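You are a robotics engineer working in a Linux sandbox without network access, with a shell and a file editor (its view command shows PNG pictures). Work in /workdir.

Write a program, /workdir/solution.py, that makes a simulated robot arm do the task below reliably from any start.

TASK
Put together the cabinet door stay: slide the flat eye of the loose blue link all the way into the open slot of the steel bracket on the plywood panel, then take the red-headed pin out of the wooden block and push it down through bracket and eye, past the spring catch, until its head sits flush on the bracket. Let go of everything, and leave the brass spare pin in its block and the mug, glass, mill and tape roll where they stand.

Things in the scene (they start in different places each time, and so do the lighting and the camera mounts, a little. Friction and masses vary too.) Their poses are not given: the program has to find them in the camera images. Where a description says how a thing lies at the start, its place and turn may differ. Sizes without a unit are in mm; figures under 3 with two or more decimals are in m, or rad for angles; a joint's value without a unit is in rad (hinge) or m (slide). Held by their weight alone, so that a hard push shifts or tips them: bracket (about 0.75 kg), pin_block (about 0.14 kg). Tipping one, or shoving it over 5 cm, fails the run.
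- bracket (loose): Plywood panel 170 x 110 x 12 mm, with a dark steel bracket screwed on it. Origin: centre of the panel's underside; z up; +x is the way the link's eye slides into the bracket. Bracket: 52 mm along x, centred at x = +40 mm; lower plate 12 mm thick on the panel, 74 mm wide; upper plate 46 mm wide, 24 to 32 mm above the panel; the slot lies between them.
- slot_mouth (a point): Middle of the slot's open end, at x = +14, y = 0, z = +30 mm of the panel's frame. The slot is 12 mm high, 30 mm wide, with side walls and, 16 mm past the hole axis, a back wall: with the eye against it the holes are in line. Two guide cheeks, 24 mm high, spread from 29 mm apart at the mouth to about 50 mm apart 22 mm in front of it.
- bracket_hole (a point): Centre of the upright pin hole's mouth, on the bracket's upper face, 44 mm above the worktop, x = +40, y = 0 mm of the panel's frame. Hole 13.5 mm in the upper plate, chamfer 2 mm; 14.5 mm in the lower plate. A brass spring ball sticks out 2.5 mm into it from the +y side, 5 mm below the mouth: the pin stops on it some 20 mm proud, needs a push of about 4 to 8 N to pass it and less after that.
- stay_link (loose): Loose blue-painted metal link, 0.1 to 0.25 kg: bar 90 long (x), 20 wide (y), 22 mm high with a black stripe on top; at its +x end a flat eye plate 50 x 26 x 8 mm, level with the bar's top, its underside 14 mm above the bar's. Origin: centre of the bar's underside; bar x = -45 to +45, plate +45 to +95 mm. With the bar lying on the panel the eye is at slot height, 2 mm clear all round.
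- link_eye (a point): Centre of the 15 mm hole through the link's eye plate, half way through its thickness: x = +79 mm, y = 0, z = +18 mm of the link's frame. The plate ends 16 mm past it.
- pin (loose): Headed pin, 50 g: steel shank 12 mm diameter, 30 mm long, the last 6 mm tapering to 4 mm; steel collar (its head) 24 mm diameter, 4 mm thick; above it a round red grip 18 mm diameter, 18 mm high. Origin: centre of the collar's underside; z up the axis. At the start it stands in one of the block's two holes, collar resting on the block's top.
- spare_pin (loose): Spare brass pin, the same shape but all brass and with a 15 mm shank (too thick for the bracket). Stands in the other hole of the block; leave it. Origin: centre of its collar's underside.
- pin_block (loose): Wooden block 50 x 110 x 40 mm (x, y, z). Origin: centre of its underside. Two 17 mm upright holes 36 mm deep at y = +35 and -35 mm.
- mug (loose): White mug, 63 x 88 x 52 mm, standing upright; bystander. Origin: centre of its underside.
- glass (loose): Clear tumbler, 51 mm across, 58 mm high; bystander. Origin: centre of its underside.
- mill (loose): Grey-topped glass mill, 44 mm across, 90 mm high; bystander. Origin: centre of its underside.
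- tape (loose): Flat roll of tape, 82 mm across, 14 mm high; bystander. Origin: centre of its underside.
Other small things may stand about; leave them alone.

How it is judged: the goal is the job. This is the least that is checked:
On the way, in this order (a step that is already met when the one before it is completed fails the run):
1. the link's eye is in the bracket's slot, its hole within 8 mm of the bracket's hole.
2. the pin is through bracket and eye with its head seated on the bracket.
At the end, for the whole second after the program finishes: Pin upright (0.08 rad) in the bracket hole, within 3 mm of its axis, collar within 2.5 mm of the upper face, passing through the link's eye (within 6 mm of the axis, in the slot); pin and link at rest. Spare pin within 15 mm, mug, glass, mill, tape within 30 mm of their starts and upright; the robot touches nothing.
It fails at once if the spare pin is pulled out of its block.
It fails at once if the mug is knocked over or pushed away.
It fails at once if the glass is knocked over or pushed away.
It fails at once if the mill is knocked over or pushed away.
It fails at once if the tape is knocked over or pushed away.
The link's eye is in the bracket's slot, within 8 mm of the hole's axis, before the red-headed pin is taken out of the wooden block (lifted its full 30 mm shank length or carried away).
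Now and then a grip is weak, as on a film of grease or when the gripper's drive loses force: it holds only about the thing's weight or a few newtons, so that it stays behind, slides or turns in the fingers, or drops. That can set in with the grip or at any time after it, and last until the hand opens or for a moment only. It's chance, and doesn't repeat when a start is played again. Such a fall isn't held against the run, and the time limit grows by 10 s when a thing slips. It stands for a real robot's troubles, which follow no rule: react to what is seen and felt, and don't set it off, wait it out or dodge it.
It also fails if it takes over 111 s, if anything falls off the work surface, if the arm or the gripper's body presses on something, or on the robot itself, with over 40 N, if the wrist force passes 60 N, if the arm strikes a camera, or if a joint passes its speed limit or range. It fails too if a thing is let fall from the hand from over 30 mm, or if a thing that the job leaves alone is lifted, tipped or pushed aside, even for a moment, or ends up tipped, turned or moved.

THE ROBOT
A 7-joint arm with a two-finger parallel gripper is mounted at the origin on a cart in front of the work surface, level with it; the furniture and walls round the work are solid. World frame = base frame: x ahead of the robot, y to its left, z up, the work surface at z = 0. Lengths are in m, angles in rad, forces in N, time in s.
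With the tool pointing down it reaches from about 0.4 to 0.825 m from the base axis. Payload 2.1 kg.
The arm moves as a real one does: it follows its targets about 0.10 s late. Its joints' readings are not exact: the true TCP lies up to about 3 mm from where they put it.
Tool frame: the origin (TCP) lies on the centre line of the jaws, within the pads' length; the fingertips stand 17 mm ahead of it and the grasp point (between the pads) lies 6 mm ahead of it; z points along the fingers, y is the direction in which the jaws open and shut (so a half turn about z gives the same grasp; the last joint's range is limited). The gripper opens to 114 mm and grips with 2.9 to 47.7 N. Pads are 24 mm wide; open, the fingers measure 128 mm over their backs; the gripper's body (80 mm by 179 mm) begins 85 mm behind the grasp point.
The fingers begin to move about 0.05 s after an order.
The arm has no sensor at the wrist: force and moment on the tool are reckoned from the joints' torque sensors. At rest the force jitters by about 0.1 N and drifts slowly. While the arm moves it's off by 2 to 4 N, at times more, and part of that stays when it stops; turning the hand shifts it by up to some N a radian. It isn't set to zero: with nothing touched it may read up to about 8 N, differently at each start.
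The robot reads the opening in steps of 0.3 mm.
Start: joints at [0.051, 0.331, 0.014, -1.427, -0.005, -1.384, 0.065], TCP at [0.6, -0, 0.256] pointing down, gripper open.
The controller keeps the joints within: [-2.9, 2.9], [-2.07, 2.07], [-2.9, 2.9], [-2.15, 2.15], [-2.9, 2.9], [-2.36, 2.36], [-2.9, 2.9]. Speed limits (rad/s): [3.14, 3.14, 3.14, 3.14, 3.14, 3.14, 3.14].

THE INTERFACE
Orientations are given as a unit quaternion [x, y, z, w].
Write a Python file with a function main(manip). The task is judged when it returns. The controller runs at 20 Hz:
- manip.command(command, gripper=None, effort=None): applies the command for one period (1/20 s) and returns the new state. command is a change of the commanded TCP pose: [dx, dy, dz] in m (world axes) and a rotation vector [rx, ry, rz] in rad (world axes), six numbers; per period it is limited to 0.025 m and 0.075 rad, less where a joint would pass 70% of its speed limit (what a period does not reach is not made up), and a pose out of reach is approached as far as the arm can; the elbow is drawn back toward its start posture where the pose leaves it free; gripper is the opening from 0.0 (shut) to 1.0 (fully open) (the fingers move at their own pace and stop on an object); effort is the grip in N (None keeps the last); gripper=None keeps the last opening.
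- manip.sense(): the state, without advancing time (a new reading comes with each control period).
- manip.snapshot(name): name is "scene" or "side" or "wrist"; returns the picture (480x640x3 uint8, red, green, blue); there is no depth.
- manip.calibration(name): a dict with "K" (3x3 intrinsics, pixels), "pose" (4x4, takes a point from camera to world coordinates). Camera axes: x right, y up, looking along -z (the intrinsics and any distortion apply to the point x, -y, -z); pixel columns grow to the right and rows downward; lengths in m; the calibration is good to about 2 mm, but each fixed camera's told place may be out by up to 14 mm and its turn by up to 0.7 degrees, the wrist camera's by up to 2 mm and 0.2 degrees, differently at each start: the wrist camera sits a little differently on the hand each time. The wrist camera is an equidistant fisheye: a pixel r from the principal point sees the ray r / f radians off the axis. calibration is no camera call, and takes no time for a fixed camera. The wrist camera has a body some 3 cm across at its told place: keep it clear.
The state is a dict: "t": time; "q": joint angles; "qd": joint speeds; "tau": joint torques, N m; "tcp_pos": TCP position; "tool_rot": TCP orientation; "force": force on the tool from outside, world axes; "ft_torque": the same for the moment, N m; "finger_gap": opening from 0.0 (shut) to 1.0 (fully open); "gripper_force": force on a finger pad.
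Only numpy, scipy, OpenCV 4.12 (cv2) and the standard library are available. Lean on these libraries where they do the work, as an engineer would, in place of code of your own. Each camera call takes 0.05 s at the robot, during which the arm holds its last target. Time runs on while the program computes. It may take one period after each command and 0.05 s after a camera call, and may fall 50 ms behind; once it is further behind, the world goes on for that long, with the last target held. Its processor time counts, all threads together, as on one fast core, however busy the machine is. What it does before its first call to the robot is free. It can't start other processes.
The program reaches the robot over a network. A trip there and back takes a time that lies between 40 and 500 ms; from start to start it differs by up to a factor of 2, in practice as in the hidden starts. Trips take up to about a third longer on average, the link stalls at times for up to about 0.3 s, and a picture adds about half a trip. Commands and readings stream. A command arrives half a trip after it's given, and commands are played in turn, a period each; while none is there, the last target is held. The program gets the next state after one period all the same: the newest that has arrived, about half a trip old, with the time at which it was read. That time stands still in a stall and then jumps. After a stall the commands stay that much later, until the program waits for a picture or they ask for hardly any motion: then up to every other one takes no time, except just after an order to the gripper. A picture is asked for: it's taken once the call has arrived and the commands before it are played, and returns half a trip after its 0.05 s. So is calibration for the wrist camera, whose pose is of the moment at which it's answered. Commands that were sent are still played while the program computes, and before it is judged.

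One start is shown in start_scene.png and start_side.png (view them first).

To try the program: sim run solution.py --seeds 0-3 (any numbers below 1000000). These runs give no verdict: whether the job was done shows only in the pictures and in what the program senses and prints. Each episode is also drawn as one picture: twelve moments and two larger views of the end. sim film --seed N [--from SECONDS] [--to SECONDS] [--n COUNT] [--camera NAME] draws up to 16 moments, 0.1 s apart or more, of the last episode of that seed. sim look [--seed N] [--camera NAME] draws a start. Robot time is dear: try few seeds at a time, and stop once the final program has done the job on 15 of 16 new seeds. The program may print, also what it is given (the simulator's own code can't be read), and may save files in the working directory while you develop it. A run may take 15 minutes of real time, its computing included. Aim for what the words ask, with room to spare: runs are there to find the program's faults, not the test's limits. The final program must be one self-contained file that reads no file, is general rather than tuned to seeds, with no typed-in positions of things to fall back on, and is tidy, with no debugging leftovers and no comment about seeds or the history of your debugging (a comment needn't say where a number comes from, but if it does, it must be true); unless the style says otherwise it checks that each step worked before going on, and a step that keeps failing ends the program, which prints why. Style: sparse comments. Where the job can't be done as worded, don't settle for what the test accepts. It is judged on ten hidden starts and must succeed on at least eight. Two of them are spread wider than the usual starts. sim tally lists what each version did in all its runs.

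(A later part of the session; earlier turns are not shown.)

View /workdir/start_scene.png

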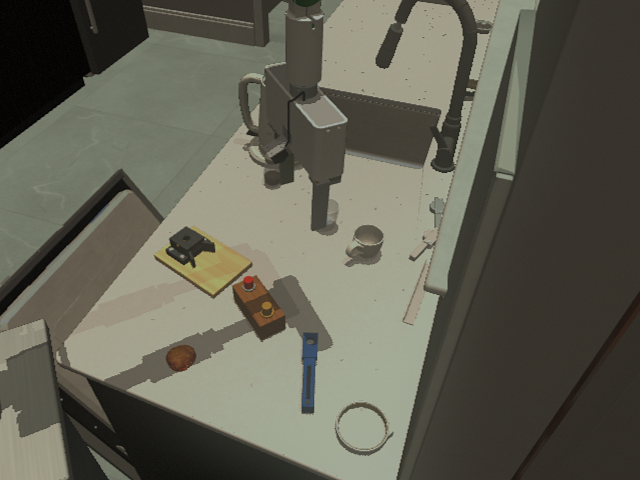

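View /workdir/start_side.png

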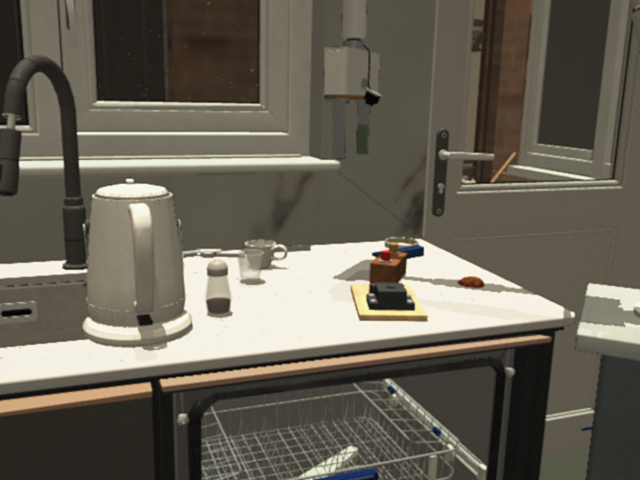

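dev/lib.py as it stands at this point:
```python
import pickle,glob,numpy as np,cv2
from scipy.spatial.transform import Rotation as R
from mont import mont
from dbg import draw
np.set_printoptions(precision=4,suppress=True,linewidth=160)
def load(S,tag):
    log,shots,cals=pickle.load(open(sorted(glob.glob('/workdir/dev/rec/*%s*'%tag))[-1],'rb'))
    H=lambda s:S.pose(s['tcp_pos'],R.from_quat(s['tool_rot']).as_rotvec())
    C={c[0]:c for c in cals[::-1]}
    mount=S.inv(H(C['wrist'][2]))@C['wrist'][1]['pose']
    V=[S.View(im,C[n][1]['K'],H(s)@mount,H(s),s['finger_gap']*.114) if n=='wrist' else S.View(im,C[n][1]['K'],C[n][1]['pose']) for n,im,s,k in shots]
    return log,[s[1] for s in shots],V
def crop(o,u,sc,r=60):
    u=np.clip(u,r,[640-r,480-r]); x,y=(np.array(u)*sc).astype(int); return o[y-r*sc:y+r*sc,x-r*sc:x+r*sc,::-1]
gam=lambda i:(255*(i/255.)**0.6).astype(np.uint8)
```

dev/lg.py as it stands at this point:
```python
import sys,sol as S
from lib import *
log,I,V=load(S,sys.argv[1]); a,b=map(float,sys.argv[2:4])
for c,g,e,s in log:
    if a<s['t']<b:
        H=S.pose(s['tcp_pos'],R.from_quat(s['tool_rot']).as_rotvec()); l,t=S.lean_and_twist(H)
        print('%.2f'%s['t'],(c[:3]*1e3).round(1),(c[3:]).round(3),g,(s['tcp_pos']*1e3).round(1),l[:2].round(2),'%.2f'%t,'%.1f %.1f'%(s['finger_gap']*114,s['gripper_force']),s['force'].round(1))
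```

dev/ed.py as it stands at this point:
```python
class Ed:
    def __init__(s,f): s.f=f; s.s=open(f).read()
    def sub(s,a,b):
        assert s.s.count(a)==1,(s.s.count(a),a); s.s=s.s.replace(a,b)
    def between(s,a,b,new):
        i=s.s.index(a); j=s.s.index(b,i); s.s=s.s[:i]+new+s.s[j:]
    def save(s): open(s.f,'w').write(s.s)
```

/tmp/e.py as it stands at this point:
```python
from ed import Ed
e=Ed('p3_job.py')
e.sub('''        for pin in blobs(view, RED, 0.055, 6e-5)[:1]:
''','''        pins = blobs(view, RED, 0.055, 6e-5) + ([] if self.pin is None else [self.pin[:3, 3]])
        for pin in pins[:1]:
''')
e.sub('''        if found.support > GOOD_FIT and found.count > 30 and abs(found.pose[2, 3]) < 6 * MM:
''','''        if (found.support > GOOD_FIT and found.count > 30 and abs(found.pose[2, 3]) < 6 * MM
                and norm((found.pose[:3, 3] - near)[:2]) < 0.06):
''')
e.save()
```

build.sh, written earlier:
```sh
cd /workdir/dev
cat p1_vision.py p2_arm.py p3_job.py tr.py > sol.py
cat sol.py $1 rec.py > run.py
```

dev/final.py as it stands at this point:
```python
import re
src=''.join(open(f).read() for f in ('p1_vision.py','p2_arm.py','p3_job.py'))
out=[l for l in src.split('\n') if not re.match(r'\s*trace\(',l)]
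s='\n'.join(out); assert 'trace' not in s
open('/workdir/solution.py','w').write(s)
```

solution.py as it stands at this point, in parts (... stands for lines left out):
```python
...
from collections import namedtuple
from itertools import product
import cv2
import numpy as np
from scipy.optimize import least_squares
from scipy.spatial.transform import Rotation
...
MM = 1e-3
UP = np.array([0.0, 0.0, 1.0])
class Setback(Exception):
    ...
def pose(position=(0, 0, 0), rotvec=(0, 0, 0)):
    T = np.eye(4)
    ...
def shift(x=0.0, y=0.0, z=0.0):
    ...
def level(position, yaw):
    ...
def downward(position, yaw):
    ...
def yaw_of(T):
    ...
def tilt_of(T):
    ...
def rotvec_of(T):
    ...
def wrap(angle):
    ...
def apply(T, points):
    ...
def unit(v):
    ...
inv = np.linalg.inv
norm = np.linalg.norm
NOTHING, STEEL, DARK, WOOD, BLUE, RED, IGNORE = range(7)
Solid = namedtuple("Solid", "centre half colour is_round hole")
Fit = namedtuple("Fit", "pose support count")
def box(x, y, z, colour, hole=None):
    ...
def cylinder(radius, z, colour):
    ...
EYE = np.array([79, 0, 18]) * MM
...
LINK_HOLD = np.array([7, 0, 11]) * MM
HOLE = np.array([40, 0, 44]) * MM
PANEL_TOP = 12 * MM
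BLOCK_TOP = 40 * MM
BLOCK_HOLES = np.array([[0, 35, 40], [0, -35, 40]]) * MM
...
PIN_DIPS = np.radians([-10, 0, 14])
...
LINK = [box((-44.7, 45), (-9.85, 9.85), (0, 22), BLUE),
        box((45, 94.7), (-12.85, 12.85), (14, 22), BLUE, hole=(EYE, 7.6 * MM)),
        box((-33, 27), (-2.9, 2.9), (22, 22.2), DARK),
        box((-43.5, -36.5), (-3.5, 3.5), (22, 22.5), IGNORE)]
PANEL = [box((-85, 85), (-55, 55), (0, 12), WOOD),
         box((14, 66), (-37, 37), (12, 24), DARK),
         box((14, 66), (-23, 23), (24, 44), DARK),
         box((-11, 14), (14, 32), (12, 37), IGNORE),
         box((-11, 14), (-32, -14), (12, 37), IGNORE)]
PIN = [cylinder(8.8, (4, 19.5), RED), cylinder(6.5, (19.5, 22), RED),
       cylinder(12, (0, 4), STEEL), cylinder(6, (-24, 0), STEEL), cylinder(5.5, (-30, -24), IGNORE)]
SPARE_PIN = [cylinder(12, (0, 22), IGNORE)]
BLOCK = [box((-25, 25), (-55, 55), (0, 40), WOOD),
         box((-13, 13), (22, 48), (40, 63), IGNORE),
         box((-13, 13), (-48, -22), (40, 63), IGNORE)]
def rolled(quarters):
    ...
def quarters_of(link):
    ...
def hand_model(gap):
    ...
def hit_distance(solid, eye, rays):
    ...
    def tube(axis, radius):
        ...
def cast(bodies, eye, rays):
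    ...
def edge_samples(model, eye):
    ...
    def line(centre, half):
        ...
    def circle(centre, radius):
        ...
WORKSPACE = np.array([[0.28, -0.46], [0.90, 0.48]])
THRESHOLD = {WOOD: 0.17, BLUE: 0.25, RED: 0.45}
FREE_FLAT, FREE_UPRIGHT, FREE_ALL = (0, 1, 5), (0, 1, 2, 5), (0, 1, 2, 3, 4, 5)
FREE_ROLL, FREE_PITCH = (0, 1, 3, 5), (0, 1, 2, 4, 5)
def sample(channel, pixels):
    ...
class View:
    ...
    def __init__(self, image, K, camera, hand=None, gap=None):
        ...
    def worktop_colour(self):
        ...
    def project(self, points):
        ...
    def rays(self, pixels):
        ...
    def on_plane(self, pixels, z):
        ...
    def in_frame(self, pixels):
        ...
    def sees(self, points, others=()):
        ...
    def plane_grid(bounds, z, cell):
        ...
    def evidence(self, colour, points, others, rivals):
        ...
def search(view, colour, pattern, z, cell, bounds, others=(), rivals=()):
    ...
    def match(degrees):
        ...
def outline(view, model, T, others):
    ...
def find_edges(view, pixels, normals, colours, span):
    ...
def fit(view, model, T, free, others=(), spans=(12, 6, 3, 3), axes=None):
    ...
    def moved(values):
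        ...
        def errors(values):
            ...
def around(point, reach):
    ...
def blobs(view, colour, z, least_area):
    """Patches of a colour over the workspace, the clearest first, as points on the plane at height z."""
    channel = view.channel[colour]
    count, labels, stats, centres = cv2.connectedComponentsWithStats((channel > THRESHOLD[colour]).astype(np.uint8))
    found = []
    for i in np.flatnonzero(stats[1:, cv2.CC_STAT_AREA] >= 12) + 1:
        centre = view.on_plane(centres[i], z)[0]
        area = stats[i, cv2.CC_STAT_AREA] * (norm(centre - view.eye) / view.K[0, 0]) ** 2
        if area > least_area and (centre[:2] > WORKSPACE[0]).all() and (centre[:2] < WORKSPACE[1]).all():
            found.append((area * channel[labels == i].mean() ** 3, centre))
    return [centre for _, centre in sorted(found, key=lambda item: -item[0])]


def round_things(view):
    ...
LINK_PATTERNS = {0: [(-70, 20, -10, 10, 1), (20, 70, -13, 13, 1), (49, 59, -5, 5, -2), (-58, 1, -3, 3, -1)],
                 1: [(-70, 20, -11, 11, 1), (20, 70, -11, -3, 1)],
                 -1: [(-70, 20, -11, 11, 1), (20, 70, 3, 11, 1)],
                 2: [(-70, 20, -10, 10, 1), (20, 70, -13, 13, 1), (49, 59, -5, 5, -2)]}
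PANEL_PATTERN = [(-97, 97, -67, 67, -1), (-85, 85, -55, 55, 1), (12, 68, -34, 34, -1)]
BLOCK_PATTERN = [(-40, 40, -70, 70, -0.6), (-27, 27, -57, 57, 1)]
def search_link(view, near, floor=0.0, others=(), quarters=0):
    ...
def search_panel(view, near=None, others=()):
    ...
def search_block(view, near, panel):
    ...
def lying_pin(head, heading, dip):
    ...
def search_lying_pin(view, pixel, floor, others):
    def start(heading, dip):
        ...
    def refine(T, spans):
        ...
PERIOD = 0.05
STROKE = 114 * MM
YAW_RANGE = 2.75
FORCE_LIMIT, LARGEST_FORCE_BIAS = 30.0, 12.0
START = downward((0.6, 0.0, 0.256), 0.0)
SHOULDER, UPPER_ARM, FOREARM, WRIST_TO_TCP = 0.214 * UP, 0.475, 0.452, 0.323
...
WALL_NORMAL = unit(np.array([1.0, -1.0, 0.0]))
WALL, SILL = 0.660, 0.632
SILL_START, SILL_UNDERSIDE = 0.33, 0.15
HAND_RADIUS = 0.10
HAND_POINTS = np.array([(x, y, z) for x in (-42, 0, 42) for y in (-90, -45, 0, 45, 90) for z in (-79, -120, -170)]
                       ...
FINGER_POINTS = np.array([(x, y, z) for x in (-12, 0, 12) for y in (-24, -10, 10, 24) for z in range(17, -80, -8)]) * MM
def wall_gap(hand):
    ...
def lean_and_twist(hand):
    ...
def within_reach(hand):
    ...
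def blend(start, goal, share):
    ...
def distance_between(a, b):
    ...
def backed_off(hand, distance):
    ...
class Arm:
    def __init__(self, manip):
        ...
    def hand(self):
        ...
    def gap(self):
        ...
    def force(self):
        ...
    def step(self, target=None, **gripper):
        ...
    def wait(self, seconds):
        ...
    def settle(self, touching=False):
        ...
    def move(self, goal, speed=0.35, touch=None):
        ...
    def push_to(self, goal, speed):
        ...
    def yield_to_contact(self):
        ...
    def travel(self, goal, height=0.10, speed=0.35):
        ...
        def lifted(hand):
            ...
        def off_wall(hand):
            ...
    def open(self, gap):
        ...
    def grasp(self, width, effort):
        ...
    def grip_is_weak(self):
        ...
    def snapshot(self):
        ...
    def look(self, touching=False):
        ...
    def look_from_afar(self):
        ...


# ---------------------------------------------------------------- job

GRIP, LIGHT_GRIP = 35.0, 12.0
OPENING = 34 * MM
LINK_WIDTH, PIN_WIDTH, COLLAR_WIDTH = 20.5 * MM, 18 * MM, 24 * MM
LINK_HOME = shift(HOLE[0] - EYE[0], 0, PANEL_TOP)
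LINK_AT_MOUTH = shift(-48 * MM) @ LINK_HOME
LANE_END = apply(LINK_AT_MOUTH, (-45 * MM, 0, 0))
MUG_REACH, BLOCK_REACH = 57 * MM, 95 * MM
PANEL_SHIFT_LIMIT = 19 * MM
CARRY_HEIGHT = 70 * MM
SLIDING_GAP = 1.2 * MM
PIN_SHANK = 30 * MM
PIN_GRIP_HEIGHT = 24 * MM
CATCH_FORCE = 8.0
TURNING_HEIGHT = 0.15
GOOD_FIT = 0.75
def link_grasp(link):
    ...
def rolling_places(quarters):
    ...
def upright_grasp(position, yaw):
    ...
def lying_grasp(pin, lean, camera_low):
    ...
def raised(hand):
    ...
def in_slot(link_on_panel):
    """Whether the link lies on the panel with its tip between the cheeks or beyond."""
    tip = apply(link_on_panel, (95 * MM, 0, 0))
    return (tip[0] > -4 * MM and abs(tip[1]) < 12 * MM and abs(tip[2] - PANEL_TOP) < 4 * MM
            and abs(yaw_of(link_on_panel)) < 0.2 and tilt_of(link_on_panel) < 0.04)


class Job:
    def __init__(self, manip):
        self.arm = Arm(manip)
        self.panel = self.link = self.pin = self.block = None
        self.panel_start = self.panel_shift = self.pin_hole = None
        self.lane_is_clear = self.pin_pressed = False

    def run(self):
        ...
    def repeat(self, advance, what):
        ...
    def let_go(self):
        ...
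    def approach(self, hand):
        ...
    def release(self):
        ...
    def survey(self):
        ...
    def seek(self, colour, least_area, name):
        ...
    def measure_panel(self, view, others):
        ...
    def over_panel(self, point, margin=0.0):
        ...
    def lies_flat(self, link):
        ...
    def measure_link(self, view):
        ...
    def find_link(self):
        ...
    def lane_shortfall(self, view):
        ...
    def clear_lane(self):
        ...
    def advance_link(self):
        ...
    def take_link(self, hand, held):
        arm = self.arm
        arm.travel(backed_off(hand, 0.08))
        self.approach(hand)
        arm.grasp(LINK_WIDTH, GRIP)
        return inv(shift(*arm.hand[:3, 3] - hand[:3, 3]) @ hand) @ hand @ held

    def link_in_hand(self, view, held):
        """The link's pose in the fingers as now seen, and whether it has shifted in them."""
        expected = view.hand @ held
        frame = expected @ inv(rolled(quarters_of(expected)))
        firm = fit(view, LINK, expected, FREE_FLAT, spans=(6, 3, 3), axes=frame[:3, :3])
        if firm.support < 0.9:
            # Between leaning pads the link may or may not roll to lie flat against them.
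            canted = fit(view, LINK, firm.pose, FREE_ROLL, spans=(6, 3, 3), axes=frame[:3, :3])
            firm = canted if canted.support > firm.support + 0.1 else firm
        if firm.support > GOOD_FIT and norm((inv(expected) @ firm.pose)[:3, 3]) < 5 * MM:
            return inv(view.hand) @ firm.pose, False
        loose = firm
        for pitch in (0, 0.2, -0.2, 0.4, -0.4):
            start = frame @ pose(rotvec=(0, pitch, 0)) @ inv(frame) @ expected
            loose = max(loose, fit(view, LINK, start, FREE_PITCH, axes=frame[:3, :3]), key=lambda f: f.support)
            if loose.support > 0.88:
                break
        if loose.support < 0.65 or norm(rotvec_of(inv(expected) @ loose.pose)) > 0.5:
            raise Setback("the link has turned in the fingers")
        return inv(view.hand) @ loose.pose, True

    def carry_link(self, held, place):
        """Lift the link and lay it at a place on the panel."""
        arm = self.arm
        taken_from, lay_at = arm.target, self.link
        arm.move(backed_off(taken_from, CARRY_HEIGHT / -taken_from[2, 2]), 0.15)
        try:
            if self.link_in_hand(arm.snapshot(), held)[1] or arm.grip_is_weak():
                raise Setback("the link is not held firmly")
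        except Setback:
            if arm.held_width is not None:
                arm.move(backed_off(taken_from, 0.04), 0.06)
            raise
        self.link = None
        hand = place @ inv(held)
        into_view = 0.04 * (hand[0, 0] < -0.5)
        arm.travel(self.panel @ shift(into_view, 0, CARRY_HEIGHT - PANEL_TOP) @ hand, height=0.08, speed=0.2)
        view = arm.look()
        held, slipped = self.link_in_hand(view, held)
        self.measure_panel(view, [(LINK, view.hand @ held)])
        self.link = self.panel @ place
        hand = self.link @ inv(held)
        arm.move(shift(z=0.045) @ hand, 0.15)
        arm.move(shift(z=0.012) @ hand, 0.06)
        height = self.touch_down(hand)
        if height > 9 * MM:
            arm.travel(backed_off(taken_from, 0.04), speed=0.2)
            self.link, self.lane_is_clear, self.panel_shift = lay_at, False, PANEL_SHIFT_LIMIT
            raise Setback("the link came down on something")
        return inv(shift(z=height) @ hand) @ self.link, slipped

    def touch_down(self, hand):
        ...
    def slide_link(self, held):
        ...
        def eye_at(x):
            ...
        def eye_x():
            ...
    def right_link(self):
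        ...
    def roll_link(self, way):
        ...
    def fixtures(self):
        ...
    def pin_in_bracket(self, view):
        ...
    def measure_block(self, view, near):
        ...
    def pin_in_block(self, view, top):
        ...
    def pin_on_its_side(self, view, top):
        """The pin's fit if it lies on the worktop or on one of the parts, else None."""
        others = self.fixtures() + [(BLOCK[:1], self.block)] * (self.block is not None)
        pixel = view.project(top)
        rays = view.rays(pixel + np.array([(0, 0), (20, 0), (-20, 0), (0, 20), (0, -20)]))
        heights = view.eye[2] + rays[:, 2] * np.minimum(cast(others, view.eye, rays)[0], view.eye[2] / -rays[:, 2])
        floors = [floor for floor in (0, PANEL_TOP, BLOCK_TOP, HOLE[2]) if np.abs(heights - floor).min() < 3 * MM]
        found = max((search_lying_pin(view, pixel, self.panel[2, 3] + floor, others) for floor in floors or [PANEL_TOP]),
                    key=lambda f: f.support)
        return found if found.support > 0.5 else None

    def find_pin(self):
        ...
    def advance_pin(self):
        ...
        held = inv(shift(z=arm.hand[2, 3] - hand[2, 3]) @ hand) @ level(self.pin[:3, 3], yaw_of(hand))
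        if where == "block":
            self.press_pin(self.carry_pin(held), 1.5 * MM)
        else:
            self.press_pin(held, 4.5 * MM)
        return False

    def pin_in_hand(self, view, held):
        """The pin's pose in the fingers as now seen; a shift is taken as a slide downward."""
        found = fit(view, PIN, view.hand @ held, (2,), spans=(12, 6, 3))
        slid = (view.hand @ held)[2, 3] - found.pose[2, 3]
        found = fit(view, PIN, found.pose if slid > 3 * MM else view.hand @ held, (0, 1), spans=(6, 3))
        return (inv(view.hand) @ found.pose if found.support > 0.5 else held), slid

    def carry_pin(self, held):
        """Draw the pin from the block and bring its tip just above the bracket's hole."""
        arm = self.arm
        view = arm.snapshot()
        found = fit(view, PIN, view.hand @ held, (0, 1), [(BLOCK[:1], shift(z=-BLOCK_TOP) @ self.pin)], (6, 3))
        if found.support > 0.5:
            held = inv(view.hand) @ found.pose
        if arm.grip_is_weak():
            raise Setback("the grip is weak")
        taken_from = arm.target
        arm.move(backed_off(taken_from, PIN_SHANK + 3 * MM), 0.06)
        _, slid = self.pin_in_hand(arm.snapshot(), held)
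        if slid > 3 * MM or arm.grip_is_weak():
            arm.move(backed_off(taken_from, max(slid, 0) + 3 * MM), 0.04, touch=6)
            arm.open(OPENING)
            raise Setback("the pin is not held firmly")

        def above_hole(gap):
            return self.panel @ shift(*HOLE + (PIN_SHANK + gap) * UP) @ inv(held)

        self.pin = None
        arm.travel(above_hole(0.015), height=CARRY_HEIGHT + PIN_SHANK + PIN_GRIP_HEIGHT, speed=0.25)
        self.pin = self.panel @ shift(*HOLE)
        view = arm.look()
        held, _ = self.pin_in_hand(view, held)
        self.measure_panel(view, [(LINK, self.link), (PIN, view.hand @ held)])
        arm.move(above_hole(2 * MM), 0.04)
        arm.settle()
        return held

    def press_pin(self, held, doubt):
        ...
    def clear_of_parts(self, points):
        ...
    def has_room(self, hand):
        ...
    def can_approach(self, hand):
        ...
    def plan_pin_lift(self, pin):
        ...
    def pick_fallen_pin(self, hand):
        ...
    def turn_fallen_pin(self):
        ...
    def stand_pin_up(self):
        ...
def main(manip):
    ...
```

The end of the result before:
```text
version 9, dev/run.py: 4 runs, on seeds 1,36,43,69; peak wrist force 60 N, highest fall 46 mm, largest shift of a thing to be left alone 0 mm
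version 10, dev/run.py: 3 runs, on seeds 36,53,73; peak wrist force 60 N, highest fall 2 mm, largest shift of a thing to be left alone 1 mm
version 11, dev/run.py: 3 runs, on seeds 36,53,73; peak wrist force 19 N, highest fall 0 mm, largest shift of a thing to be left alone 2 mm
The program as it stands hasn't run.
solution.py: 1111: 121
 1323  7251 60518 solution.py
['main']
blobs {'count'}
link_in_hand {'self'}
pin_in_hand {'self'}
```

```bash
cd /workdir; for s in 36 53 73; do for c in scene side; do sim film --seed $s --n 2 --camera $c; done; done; ls -t pics | head -8; python3 -c "
import cv2,glob,os
for f in sorted(glob.glob('pics/*'),key=os.path.getmtime)[-6:]: print(f,cv2.imread(f).shape)"
```

```text
picture: /workdir/pics/part_4_36.png
picture: /workdir/pics/part_5_36.png
picture: /workdir/pics/part_6_53.png
picture: /workdir/pics/part_7_53.png
picture: /workdir/pics/part_8_73.png
picture: /workdir/pics/part_9_73.png
part_9_73.png
part_8_73.png
part_7_53.png
part_6_53.png
part_5_36.png
part_4_36.png
film_30_73.png
film_30_53.png
pics/part_4_36.png (450, 1200, 3)
pics/part_5_36.png (450, 1200, 3)
pics/part_6_53.png (450, 1200, 3)
pics/part_7_53.png (450, 1200, 3)
pics/part_8_73.png (450, 1200, 3)
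pics/part_9_73.png (450, 1200, 3)
```

```bash
cd /workdir; python3 -c "
import cv2,numpy as np
rows=[]
for a,b in (('4_36','5_36'),('6_53','7_53'),('8_73','9_73')):
    r=[]
    for f,(x,y) in ((a,(130,130)),(b,(170,170))):
        im=cv2.imread(f'pics/part_{f}.png').astype(int); d=np.clip(128+3*(im[:,600:]-im[:,:600]),0,255).astype(np.uint8)
        r.append(cv2.resize(d[y:y+240,x:x+340],None,fx=2,fy=2,interpolation=0))
    rows.append(np.hstack(r))
cv2.imwrite('dev/a.png',np.vstack(rows))"
```

View /workdir/dev/a.png

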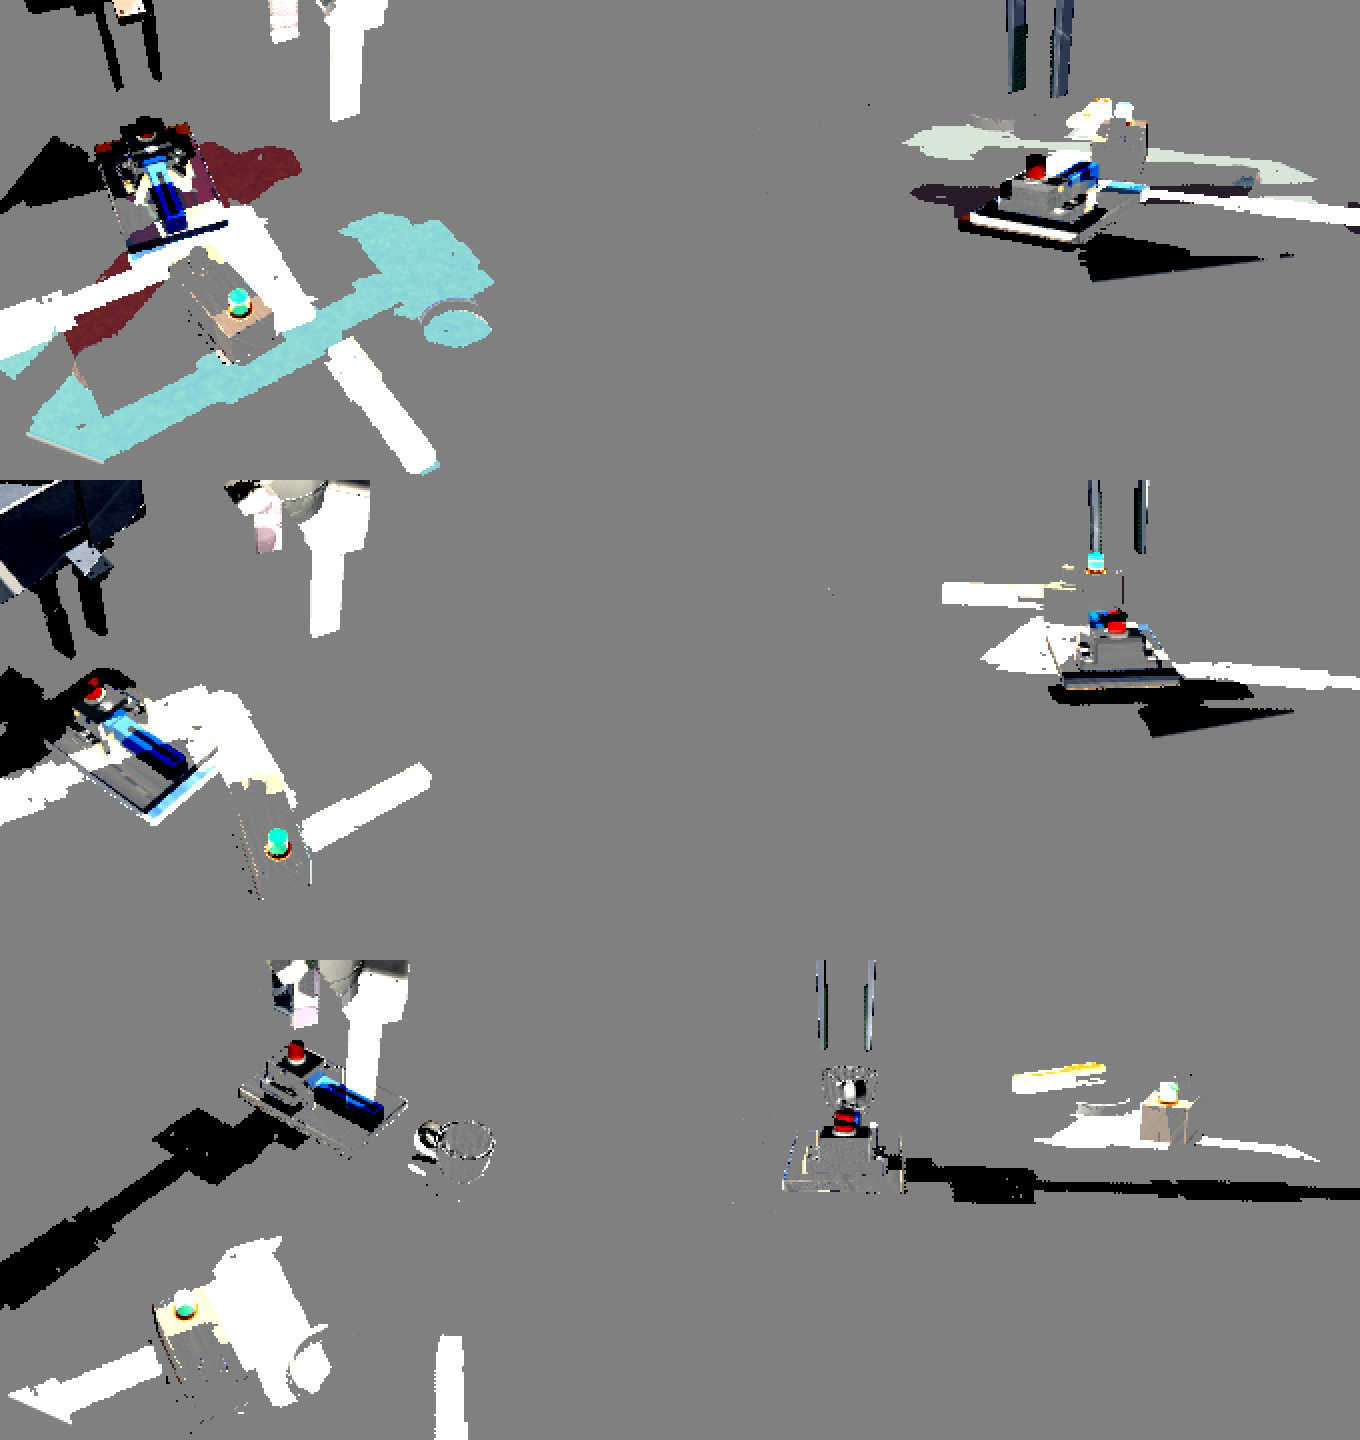

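```bash
cd /workdir/dev; cat > t19.py <<'E'
import sol as S
from lib import *
out=[]
for tag,i in (('113703',2),('113226',2),('112521',2),('113703',0)):
    log,I,V=load(S,tag); v=V[i]
    P=S.fit(v,S.PANEL,S.search_panel(v)[0],S.FREE_UPRIGHT).pose
    c=S.round_things(v); print(tag,[S.apply(S.inv(P),x).round(3) for x in c],c)
    o=I[i].copy()
    for p in [S.apply(P,(-.126,y,z)) for y in (-.01,.01) for z in (0.012,0.05)]+c:
        cv2.circle(o,tuple(v.project(p).astype(int)),2,(255,0,0),-1)
    out.append(o[...,::-1])
cv2.imwrite('a.png',mont(out,2,1.0))
E
python3 t19.py; python3 lg.py 113703 18.5 24 | awk 'NR%3==0'
```

View /workdir/dev/a.png

```text
113703 [array([-0.196, -0.005,  0.048])] [array([0.775 , 0.0335, 0.05  ])]
113226 [array([-0.22 ,  0.25 ,  0.048]), array([-0.196, -0.003,  0.048])] [array([ 0.562, -0.109,  0.05 ]), array([0.7735, 0.032 , 0.05  ])]
112521 [array([-0.169, -0.02 ,  0.05 ]), array([-0.189,  0.302,  0.05 ])] [array([0.7555, 0.0605, 0.05  ]), array([ 0.475, -0.1  ,  0.05 ])]
113703 [array([-0.239,  0.267,  0.05 ]), array([-0.196, -0.004,  0.05 ])] [array([ 0.556 , -0.1315,  0.05  ]), array([0.775, 0.035, 0.05 ])]
18.90 [-0.1 -0.2 -4.9] [-0.     0.     0.003] None [720.1 135.9 100. ] [0.32 0.44] 1.81 21.8 32.7 [ 6.3  7.8 -3.8]
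19.05 [ 0.   0.  -1.4] [0. 0. 0.] None [720.1 135.9 100. ] [0.32 0.44] 1.81 21.8 32.7 [ 6.7  7.7 -3.7]
19.20 [ 0.   0.  -2.7] [ 0. -0.  0.] None [721.1 135.1  96. ] [0.32 0.44] 1.81 21.8 32.7 [ 6.   8.3 -2.9]
19.35 [ 0.   0.  -2.8] [-0. -0. -0.] None [721.2 134.   86.3] [0.32 0.44] 1.82 21.8 32.7 [ 5.5  8.9 -4.1]
19.50 [ 0.   0.  -2.7] [-0. -0. -0.] None [720.9 133.8  79.1] [0.32 0.45] 1.82 21.8 32.7 [ 6.9  8.4 -1.1]
19.64 [ 0.   0.  -1.4] [0. 0. 0.] None [720.4 134.1  71. ] [0.32 0.45] 1.82 21.8 32.7 [ 5.7  7.9 -2.2]
19.80 [0. 0. 0.] [0. 0. 0.] None [720.2 134.8  62.2] [0.32 0.45] 1.82 21.8 32.7 [ 6.3  8.5 -2.3]
19.95 [0. 0. 0.] [0. 0. 0.] None [720.  135.2  54.5] [0.32 0.45] 1.82 21.8 32.7 [ 6.3  8.1 -2.9]
20.10 [0. 0. 0.] [0. 0. 0.] None [719.6 135.2  52. ] [0.32 0.45] 1.82 21.8 32.7 [ 7.5  8.3 -2.4]
20.25 [0. 0. 0.] [0. 0. 0.] None [719.1 135.4  51.6] [0.32 0.45] 1.82 21.8 32.7 [ 7.2  8.3 -2. ]
20.40 [0. 0. 0.] [0. 0. 0.] None [718.8 135.5  51.4] [0.32 0.45] 1.82 21.8 32.7 [ 7.4  8.  -2.2]
20.55 [0. 0. 0.] [0. 0. 0.] None [719.5 135.4  51.7] [0.32 0.45] 1.82 21.8 32.7 [ 7.3  8.7 -2.9]
20.70 [0. 0. 0.] [0. 0. 0.] None [719.8 135.2  52. ] [0.32 0.45] 1.82 21.8 32.7 [ 6.   8.8 -3.3]
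20.85 [ 0.   0.  -0.4] [0. 0. 0.] None [719.9 135.2  52.1] [0.32 0.45] 1.82 21.8 32.7 [ 6.3  8.  -3.9]
20.99 [ 0.   0.  -0.4] [-0. -0. -0.] None [720.  135.2  52.2] [0.32 0.45] 1.82 21.8 32.7 [ 6.   8.1 -3.8]
21.15 [ 0.   0.  -0.4] [ 0. -0.  0.] None [720.  135.2  52.2] [0.32 0.45] 1.82 21.8 32.7 [ 5.9  8.  -4. ]
21.30 [ 0.   0.  -0.4] [ 0. -0.  0.] None [719.6 135.1  51.3] [0.32 0.45] 1.82 21.8 32.7 [ 5.5  8.  -3.3]
21.45 [ 0.   0.  -0.4] [-0.  0. -0.] None [719.8 135.1  50. ] [0.32 0.45] 1.82 21.8 32.7 [ 6.1  8.7 -2.8]
21.60 [ 0.   0.  -0.4] [-0.  0. -0.] None [719.9 135.1  48.8] [0.32 0.45] 1.82 21.8 32.7 [ 5.9  8.6 -2.5]
21.75 [ 0.   0.  -0.4] [-0.  0. -0.] None [720.  135.1  47.6] [0.32 0.45] 1.82 21.8 32.7 [ 6.5  8.3 -3.1]
21.90 [ 0.   0.  -0.4] [-0. -0. -0.] None [720.  135.1  46.5] [0.32 0.45] 1.82 21.8 32.7 [ 6.1  9.6 -2.9]
22.05 [ 0.   0.  -0.4] [-0. -0. -0.] None [720.1 135.1  45.3] [0.32 0.45] 1.82 21.8 32.7 [ 5.9  9.9 -3.8]
22.20 [ 0.   0.  -0.4] [-0. -0. -0.] None [720.2 135.1  44.2] [0.32 0.45] 1.82 21.8 32.7 [ 5.7  9.3 -3.7]
22.35 [ 0.   0.  -0.4] [ 0. -0. -0.] None [720.3 135.1  43.1] [0.32 0.45] 1.82 21.8 32.7 [ 5.5  8.4 -2.9]
22.50 [ 0.   0.  -0.4] [ 0. -0. -0.] None [720.4 135.1  42. ] [0.32 0.45] 1.82 21.8 32.7 [ 6.   7.3 -2.4]
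22.65 [ 0.   0.  -0.4] [-0. -0. -0.] None [720.5 135.1  40.9] [0.32 0.45] 1.82 21.8 32.7 [ 6.1  7.6 -2. ]
22.80 [ 0.   0.  -0.4] [ 0.  0. -0.] None [720.7 135.1  39.8] [0.32 0.45] 1.82 21.8 32.7 [ 6.6  6.9 -1.6]
22.95 [ 0.   0.  -0.4] [-0.  0. -0.] None [720.7 135.1  39. ] [0.32 0.45] 1.82 21.8 32.8 [ 5.5  7.1 -0.6]
23.10 [0. 0. 0.] [0. 0. 0.] None [720.7 135.   38.9] [0.32 0.45] 1.82 21.8 33.2 [5.8 7.2 3. ]
23.25 [0. 0. 0.] [0. 0. 0.] None [720.6 135.   38.8] [0.32 0.45] 1.82 21.8 33.6 [6.2 6.3 5.8]
23.40 [0.  0.  0.9] [-0. -0.  0.] None [720.6 135.   38.8] [0.32 0.45] 1.82 21.8 33.7 [6.9 5.8 7.3]
23.55 [0.  0.  0.9] [-0.  0. -0.] None [720.6 135.   38.8] [0.32 0.45] 1.82 21.8 33.7 [7.  6.  7.8]
23.70 [-0.4  0.8  0. ] [-0.  0. -0.] None [720.6 135.   38.7] [0.32 0.45] 1.82 21.8 33.7 [7.6 6.2 8.1]
23.84 [-0.4  0.8  0. ] [-0.  0. -0.] None [720.5 135.   38.8] [0.32 0.45] 1.82 21.8 33.7 [8.5 7.  6.6]
```

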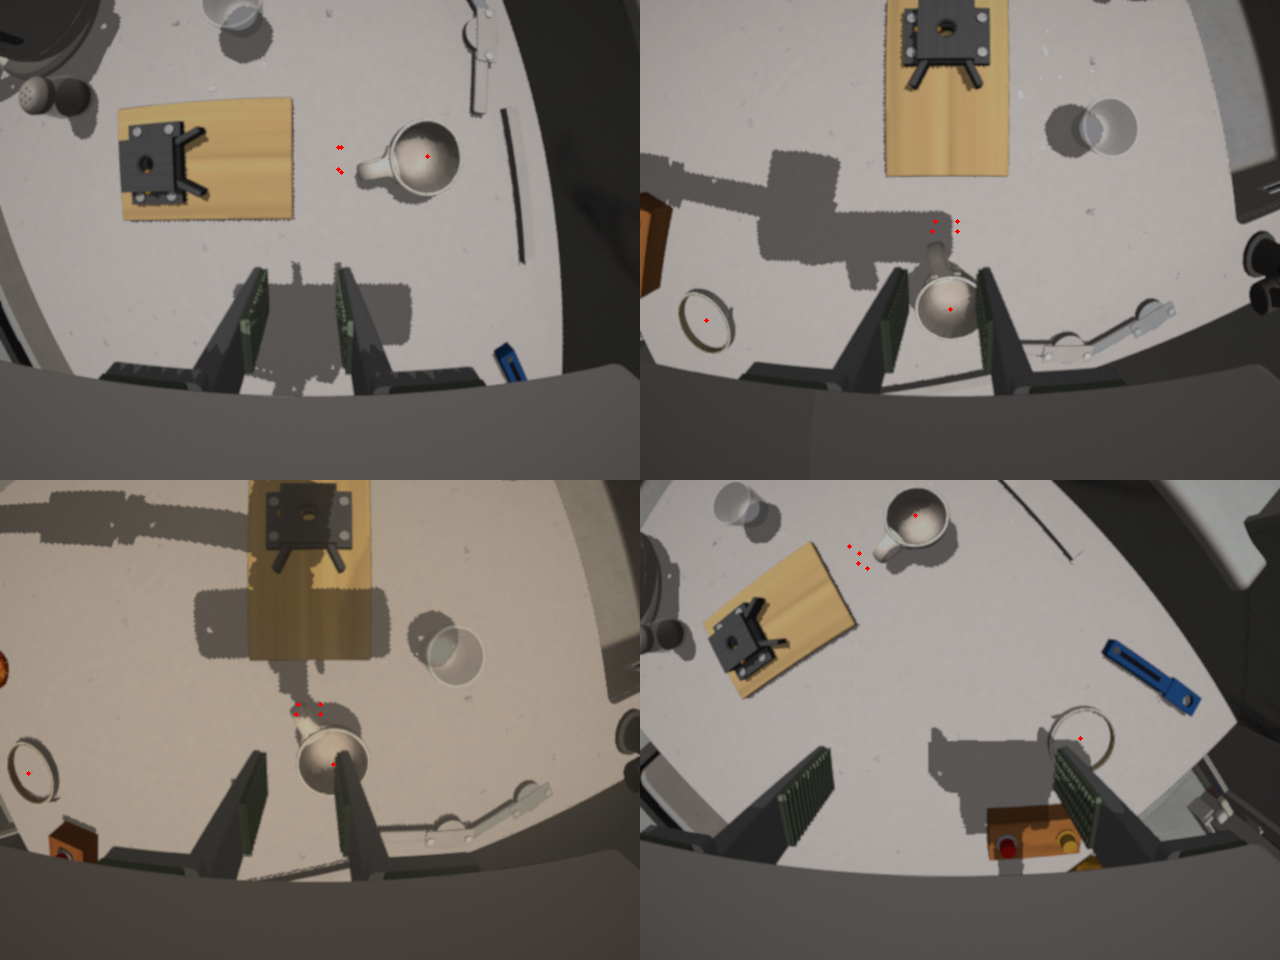

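```bash
cd /workdir/dev; cat > t20.py <<'E'
import sol as S,glob,sys
from lib import *
ends=np.array([(x,y,z) for x,z in ((-45,0),(0,0),(45,0),(95,14)) for y in (-12,12)])*1e-3
for f in sorted(glob.glob('rec/*'))[2:]:
    tag=f[4:-4]; log,I,V=load(S,tag)
    H=[S.pose(s['tcp_pos'],R.from_quat(s['tool_rot']).as_rotvec()) for c,g,e,s in log]
    k=[i for i,l in enumerate(log) if l[3]['gripper_force']>20 and l[3]['finger_gap']>0.15]
    if not k: continue
    k0=k[0]; h=H[k0]
    v=[v for v in V if v.hand is not None and S.norm(v.hand[:2,3]-h[:2,3])<0.07][0:2][-1]
    L=S.fit(v,S.LINK,S.search_link(v,h[:3,3])[0],S.FREE_UPRIGHT).pose if 0 else None
    y=h[:3,1]; al=S.unit(np.cross(S.UP,y)); al*=np.sign(al@h[:3,0])
    L=S.level(S.apply(h,(0,0,0.011))*(1,1,0),np.arctan2(al[1],al[0]))@S.shift(-0.007); held=S.inv(h)@L
    low=[]
    for i in range(k0,len(log)):
        if log[i][3]['gripper_force']<10: break
        p=S.apply(H[i]@held,ends); 
        if tag.startswith('113703') and i%6==0 and H[i][2,3]>0.08: j=p[:,2].argmin(); print('   ',round(log[i][3]['t'],1),(p[j]*1e3).round(0),log[i][3]['force'].round(1))
        if H[i][2,3]>0.085 and S.norm(H[i][:2,3]-h[:2,3])>0.06: low.append(p[:,2].min())
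    print(tag,'lean %.2f'%S.norm(S.lean_and_twist(h)[0]),'lowest',round(min(low)*1e3) if low else None)
E
python3 t20.py
```

```text
092849_7207 lean 0.00 lowest 68
092851_7839 lean 0.00 lowest 66
092853_4678 lean 0.22 lowest 65
092906_1775 lean 0.21 lowest None
093538_5766 lean 0.00 lowest 66
093541_7207 lean 0.00 lowest 66
093545_1775 lean 0.29 lowest 64
095535_5766 lean 0.00 lowest 66
095544_1775 lean 0.28 lowest 65
095613_7207 lean 0.00 lowest None
100138_7162 lean 0.00 lowest 72
100143_1876 lean 0.00 lowest 71
100202_9868 lean 0.00 lowest 72
100228_2739 lean 0.00 lowest 71
100927_7162 lean 0.00 lowest 72
100939_2739 lean 0.00 lowest 72
101028_1876 lean 0.00 lowest 72
112329_0139 lean 0.00 lowest 68
112413_1199 lean 0.15 lowest 60
112521_4678 lean 0.28 lowest 61
113226_2553 lean 0.55 lowest None
113650_6266 lean 0.00 lowest 66
    12.8 [ 615. -216.   70.] [-3.1  6.7 -4.3]
    13.1 [ 656. -132.   69.] [-2.4  6.5 -3.5]
    13.4 [ 629. -194.   67.] [-3.5  6.7 -1.8]
    13.7 [ 641. -170.   65.] [-4.7  3.2 -2.8]
    14.0 [ 654. -143.   63.] [-4.7  2.8 -1.9]
    14.3 [ 696. -157.   56.] [-3.7  3.5 -0.8]
    14.6 [ 713. -117.   44.] [-1.4 -0.3 -1.9]
    14.9 [726. -74.  35.] [ 0.1 -0.1  0. ]
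    15.2 [732. -28.  29.] [ 1.2 -1.5 -1.5]
    15.5 [732.  13.  26.] [ 0.7 -1.9 -1.6]
    15.8 [728.  58.  29.] [ 2.2 -0.4 -2.4]
    16.1 [738.  84.  34.] [ 3.7  1.3 -3.4]
    16.4 [729. 125.  43.] [ 5.7  0.8 -4.2]
    16.7 [718. 157.  54.] [ 5.6  3.4 -4.5]
    17.0 [713. 135.  64.] [ 6.7  4.5 -3.9]
    17.3 [712. 158.  70.] [ 5.7  7.7 -4.2]
    17.6 [689. 160.  73.] [ 7.3  7.2 -4.4]
    17.9 [687. 167.  73.] [ 5.5  7.1 -5.1]
    18.2 [687. 167.  73.] [ 5.4  8.  -4.7]
    19.0 [729.  88.  73.] [ 6.5  7.9 -3.8]
    19.3 [688. 165.  62.] [ 5.6  8.  -2.8]
113703_2553 lean 0.55 lowest 26
113712_3592 lean 0.00 lowest 68
```

```bash
cd /workdir/dev; cat > /tmp/e.py <<'E'
from ed import Ed
e=Ed('p3_job.py')
e.sub('''        arm.travel(self.panel @ shift(into_view, 0, CARRY_HEIGHT - PANEL_TOP) @ hand, height=0.08, speed=0.2)
''','''        self.fly_link(held, self.panel @ shift(into_view, 0, CARRY_HEIGHT - PANEL_TOP) @ hand)
''')
e.sub('''            arm.travel(backed_off(taken_from, 0.04), speed=0.2)
''','''            self.fly_link(held, backed_off(taken_from, 0.04))
''')
e.sub('''    def carry_link(self''','''    def fly_link(self, held, goal):
        """Travel high enough for the link's ends, which dip while a leaning hand turns."""
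        route = [blend(self.arm.target, goal, share) for share in np.linspace(0, 1, 15)]
        hang = max(hand[2, 3] - apply(hand @ held, LINK_CORNERS)[:, 2].min() for hand in route)
        self.arm.travel(goal, height=CARRY_HEIGHT + hang, speed=0.2)

    def carry_link(self''')
e.sub('''LINK_HOME = shift''','''LINK_CORNERS = np.array([(x, y, z) for x, z in ((-45, 0), (-45, 22), (45, 0), (95, 14), (95, 22))
                         for y in (-12, 12)]) * MM
LINK_HOME = shift''')
e.sub('''        found = max((search_lying_pin(view, pixel, self.panel[2, 3] + floor, others) for floor in floors or [PANEL_TOP]),
                    key=lambda f: f.support)
''','''        fits = [search_lying_pin(view, pixel, self.panel[2, 3] + floor, others) for floor in floors or [PANEL_TOP]]
        found = max(fits, key=lambda f: f.support)
''')
# the two in-hand checks need no state
s=e.s
import re,textwrap
funcs=''
for name,nxt in (('link_in_hand','    def fly_link'),('pin_in_hand','    def carry_pin')):
    i=s.index('    def '+name); j=s.index(nxt,i)
    funcs+=textwrap.dedent(s[i:j]).replace('(self, ','(')+'\n'; s=s[:i]+s[j:]
    s=s.replace('self.'+name,name)
s=s.replace('class Job:',funcs+'class Job:')
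e.s=s
e.save()
e=Ed('p1_vision.py')
e.sub('count, labels, stats','_, labels, stats')
e.save()
E
PYTHONPATH=. python3 /tmp/e.py && sh build.sh && python3 final.py && sed -n '/^def link_in_hand/,/^class Job/p' ../solution.py && cd .. && sim run dev/run.py --seeds 73 && sim tally | tail -2
```

```text
def link_in_hand(view, held):
    """The link's pose in the fingers as now seen, and whether it has shifted in them."""
    expected = view.hand @ held
    frame = expected @ inv(rolled(quarters_of(expected)))
    firm = fit(view, LINK, expected, FREE_FLAT, spans=(6, 3, 3), axes=frame[:3, :3])
    if firm.support < 0.9:
        # Between leaning pads the link may or may not roll to lie flat against them.
        canted = fit(view, LINK, firm.pose, FREE_ROLL, spans=(6, 3, 3), axes=frame[:3, :3])
        firm = canted if canted.support > firm.support + 0.1 else firm
    if firm.support > GOOD_FIT and norm((inv(expected) @ firm.pose)[:3, 3]) < 5 * MM:
        return inv(view.hand) @ firm.pose, False
    loose = firm
    for pitch in (0, 0.2, -0.2, 0.4, -0.4):
        start = frame @ pose(rotvec=(0, pitch, 0)) @ inv(frame) @ expected
        loose = max(loose, fit(view, LINK, start, FREE_PITCH, axes=frame[:3, :3]), key=lambda f: f.support)
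        if loose.support > 0.88:
            break
    if loose.support < 0.65 or norm(rotvec_of(inv(expected) @ loose.pose)) > 0.5:
        raise Setback("the link has turned in the fingers")
    return inv(view.hand) @ loose.pose, True


def pin_in_hand(view, held):
    """The pin's pose in the fingers as now seen; a shift is taken as a slide downward."""
    found = fit(view, PIN, view.hand @ held, (2,), spans=(12, 6, 3))
    slid = (view.hand @ held)[2, 3] - found.pose[2, 3]
    found = fit(view, PIN, found.pose if slid > 3 * MM else view.hand @ held, (0, 1), spans=(6, 3))
    return (inv(view.hand) @ found.pose if found.support > 0.5 else held), slid


class Job:
seed 73: ran (55.13 s, 1.09 s of it while the program computed)
  peaks (forces smoothed over 0.04 s; joint_speed as a share of its limit): {'wrist_N': 13.27, 'joint_speed': 0.34}
  printed:
         3.3 #2 panel [678.5 204.    2. ] [0.   0.   2.06] 0.96 274
         3.3 #2 block [476.9  32.4   0. ] [-0.    -0.    -1.571] 0.00 27
         3.3 #2 lane [-0.]
         7.4 #3 link [ 628.7 -211.    -1.5] [-0.    -0.    -2.056] 0.98 343
         7.4 #3 eye miss [-427.2   304.41  -29.51]
        12.7 #4 held firm [ 0.2 -0.7  0. ] [ 0.     0.    -0.006] 0.89 230
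        20.1 #5 held firm [ 0.2 -0.5  0. ] [-0.    -0.    -0.006] 0.94 230
        20.2 #5 panel [678.6 203.5   0.4] [0.    0.    2.063] 0.98 268
        24.9 #5 touch [-2.15  3.26]
        27.2 #6 panel [678.4 203.4   0.2] [0.    0.    2.062] 0.96 283
        27.2 #6 entered [-75.1   1.8  12.3] [ 0.007 -0.002 -0.005] 0.86 177
        30.0 #6 slid [39.76  1.17 30.17  7.16  3.95  5.57]
        34.5 #7 panel [678.4 203.3   0.7] [0.    0.    2.063] 0.91 239
        34.5 #7 link in slot [695.  168.7  12.7] [0.    0.    2.051] 1.00 229
        34.5 #7 eye miss [  0.62   0.71 -14.  ]
        37.5 #8 block [429.7 -97.1  -1.6] [-0.    -0.    -3.098] 1.00 112
        37.5 #8 pin in block [ -0.2 -34.7  40. ] [0.    0.    3.098] 1.00 67
        40.3 #9 pin gripped [-0.1 -0.7 23.5] [-3.142  0.     0.   ] 1.00 29
        41.4 #10 pin slide [0.  0.  0.1] [ 0. -0.  0.] 1.00 27
        41.4 #10 pin held [-0.1 -0.   0. ] [ 0. -0.  0.] 1.00 27
        45.3 #11 pin slide [ 0.   0.  -0.1] [ 0. -0. -0.] 1.00 27
        45.3 #11 pin held [0.  0.1 0. ] [ 0. -0. -0.] 1.00 27
        45.4 #11 panel [678.8 203.5   0.5] [0.    0.    2.063] 0.98 204
        50.0 #11 press [-1.95 14.58  0.21  0.29 14.58]
        53.1 #12 panel [678.  203.6   0.5] [0.    0.    2.069] 0.97 198
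        53.2 #12 pin in bracket [39.8 -0.9 45.6] [0. 0. 0.] 1.00 66
    The link is in the slot and the pin is seated.
    END t=53.6 rec 114204_2553
seed 73 drawn, picture: /workdir/pics/film_31_73.png
1 run
version 12, dev/run.py: 1 runs, on seeds 73; peak wrist force 13 N, highest fall 0 mm, largest shift of a thing to be left alone 1 mm
The program as it stands hasn't run.
```

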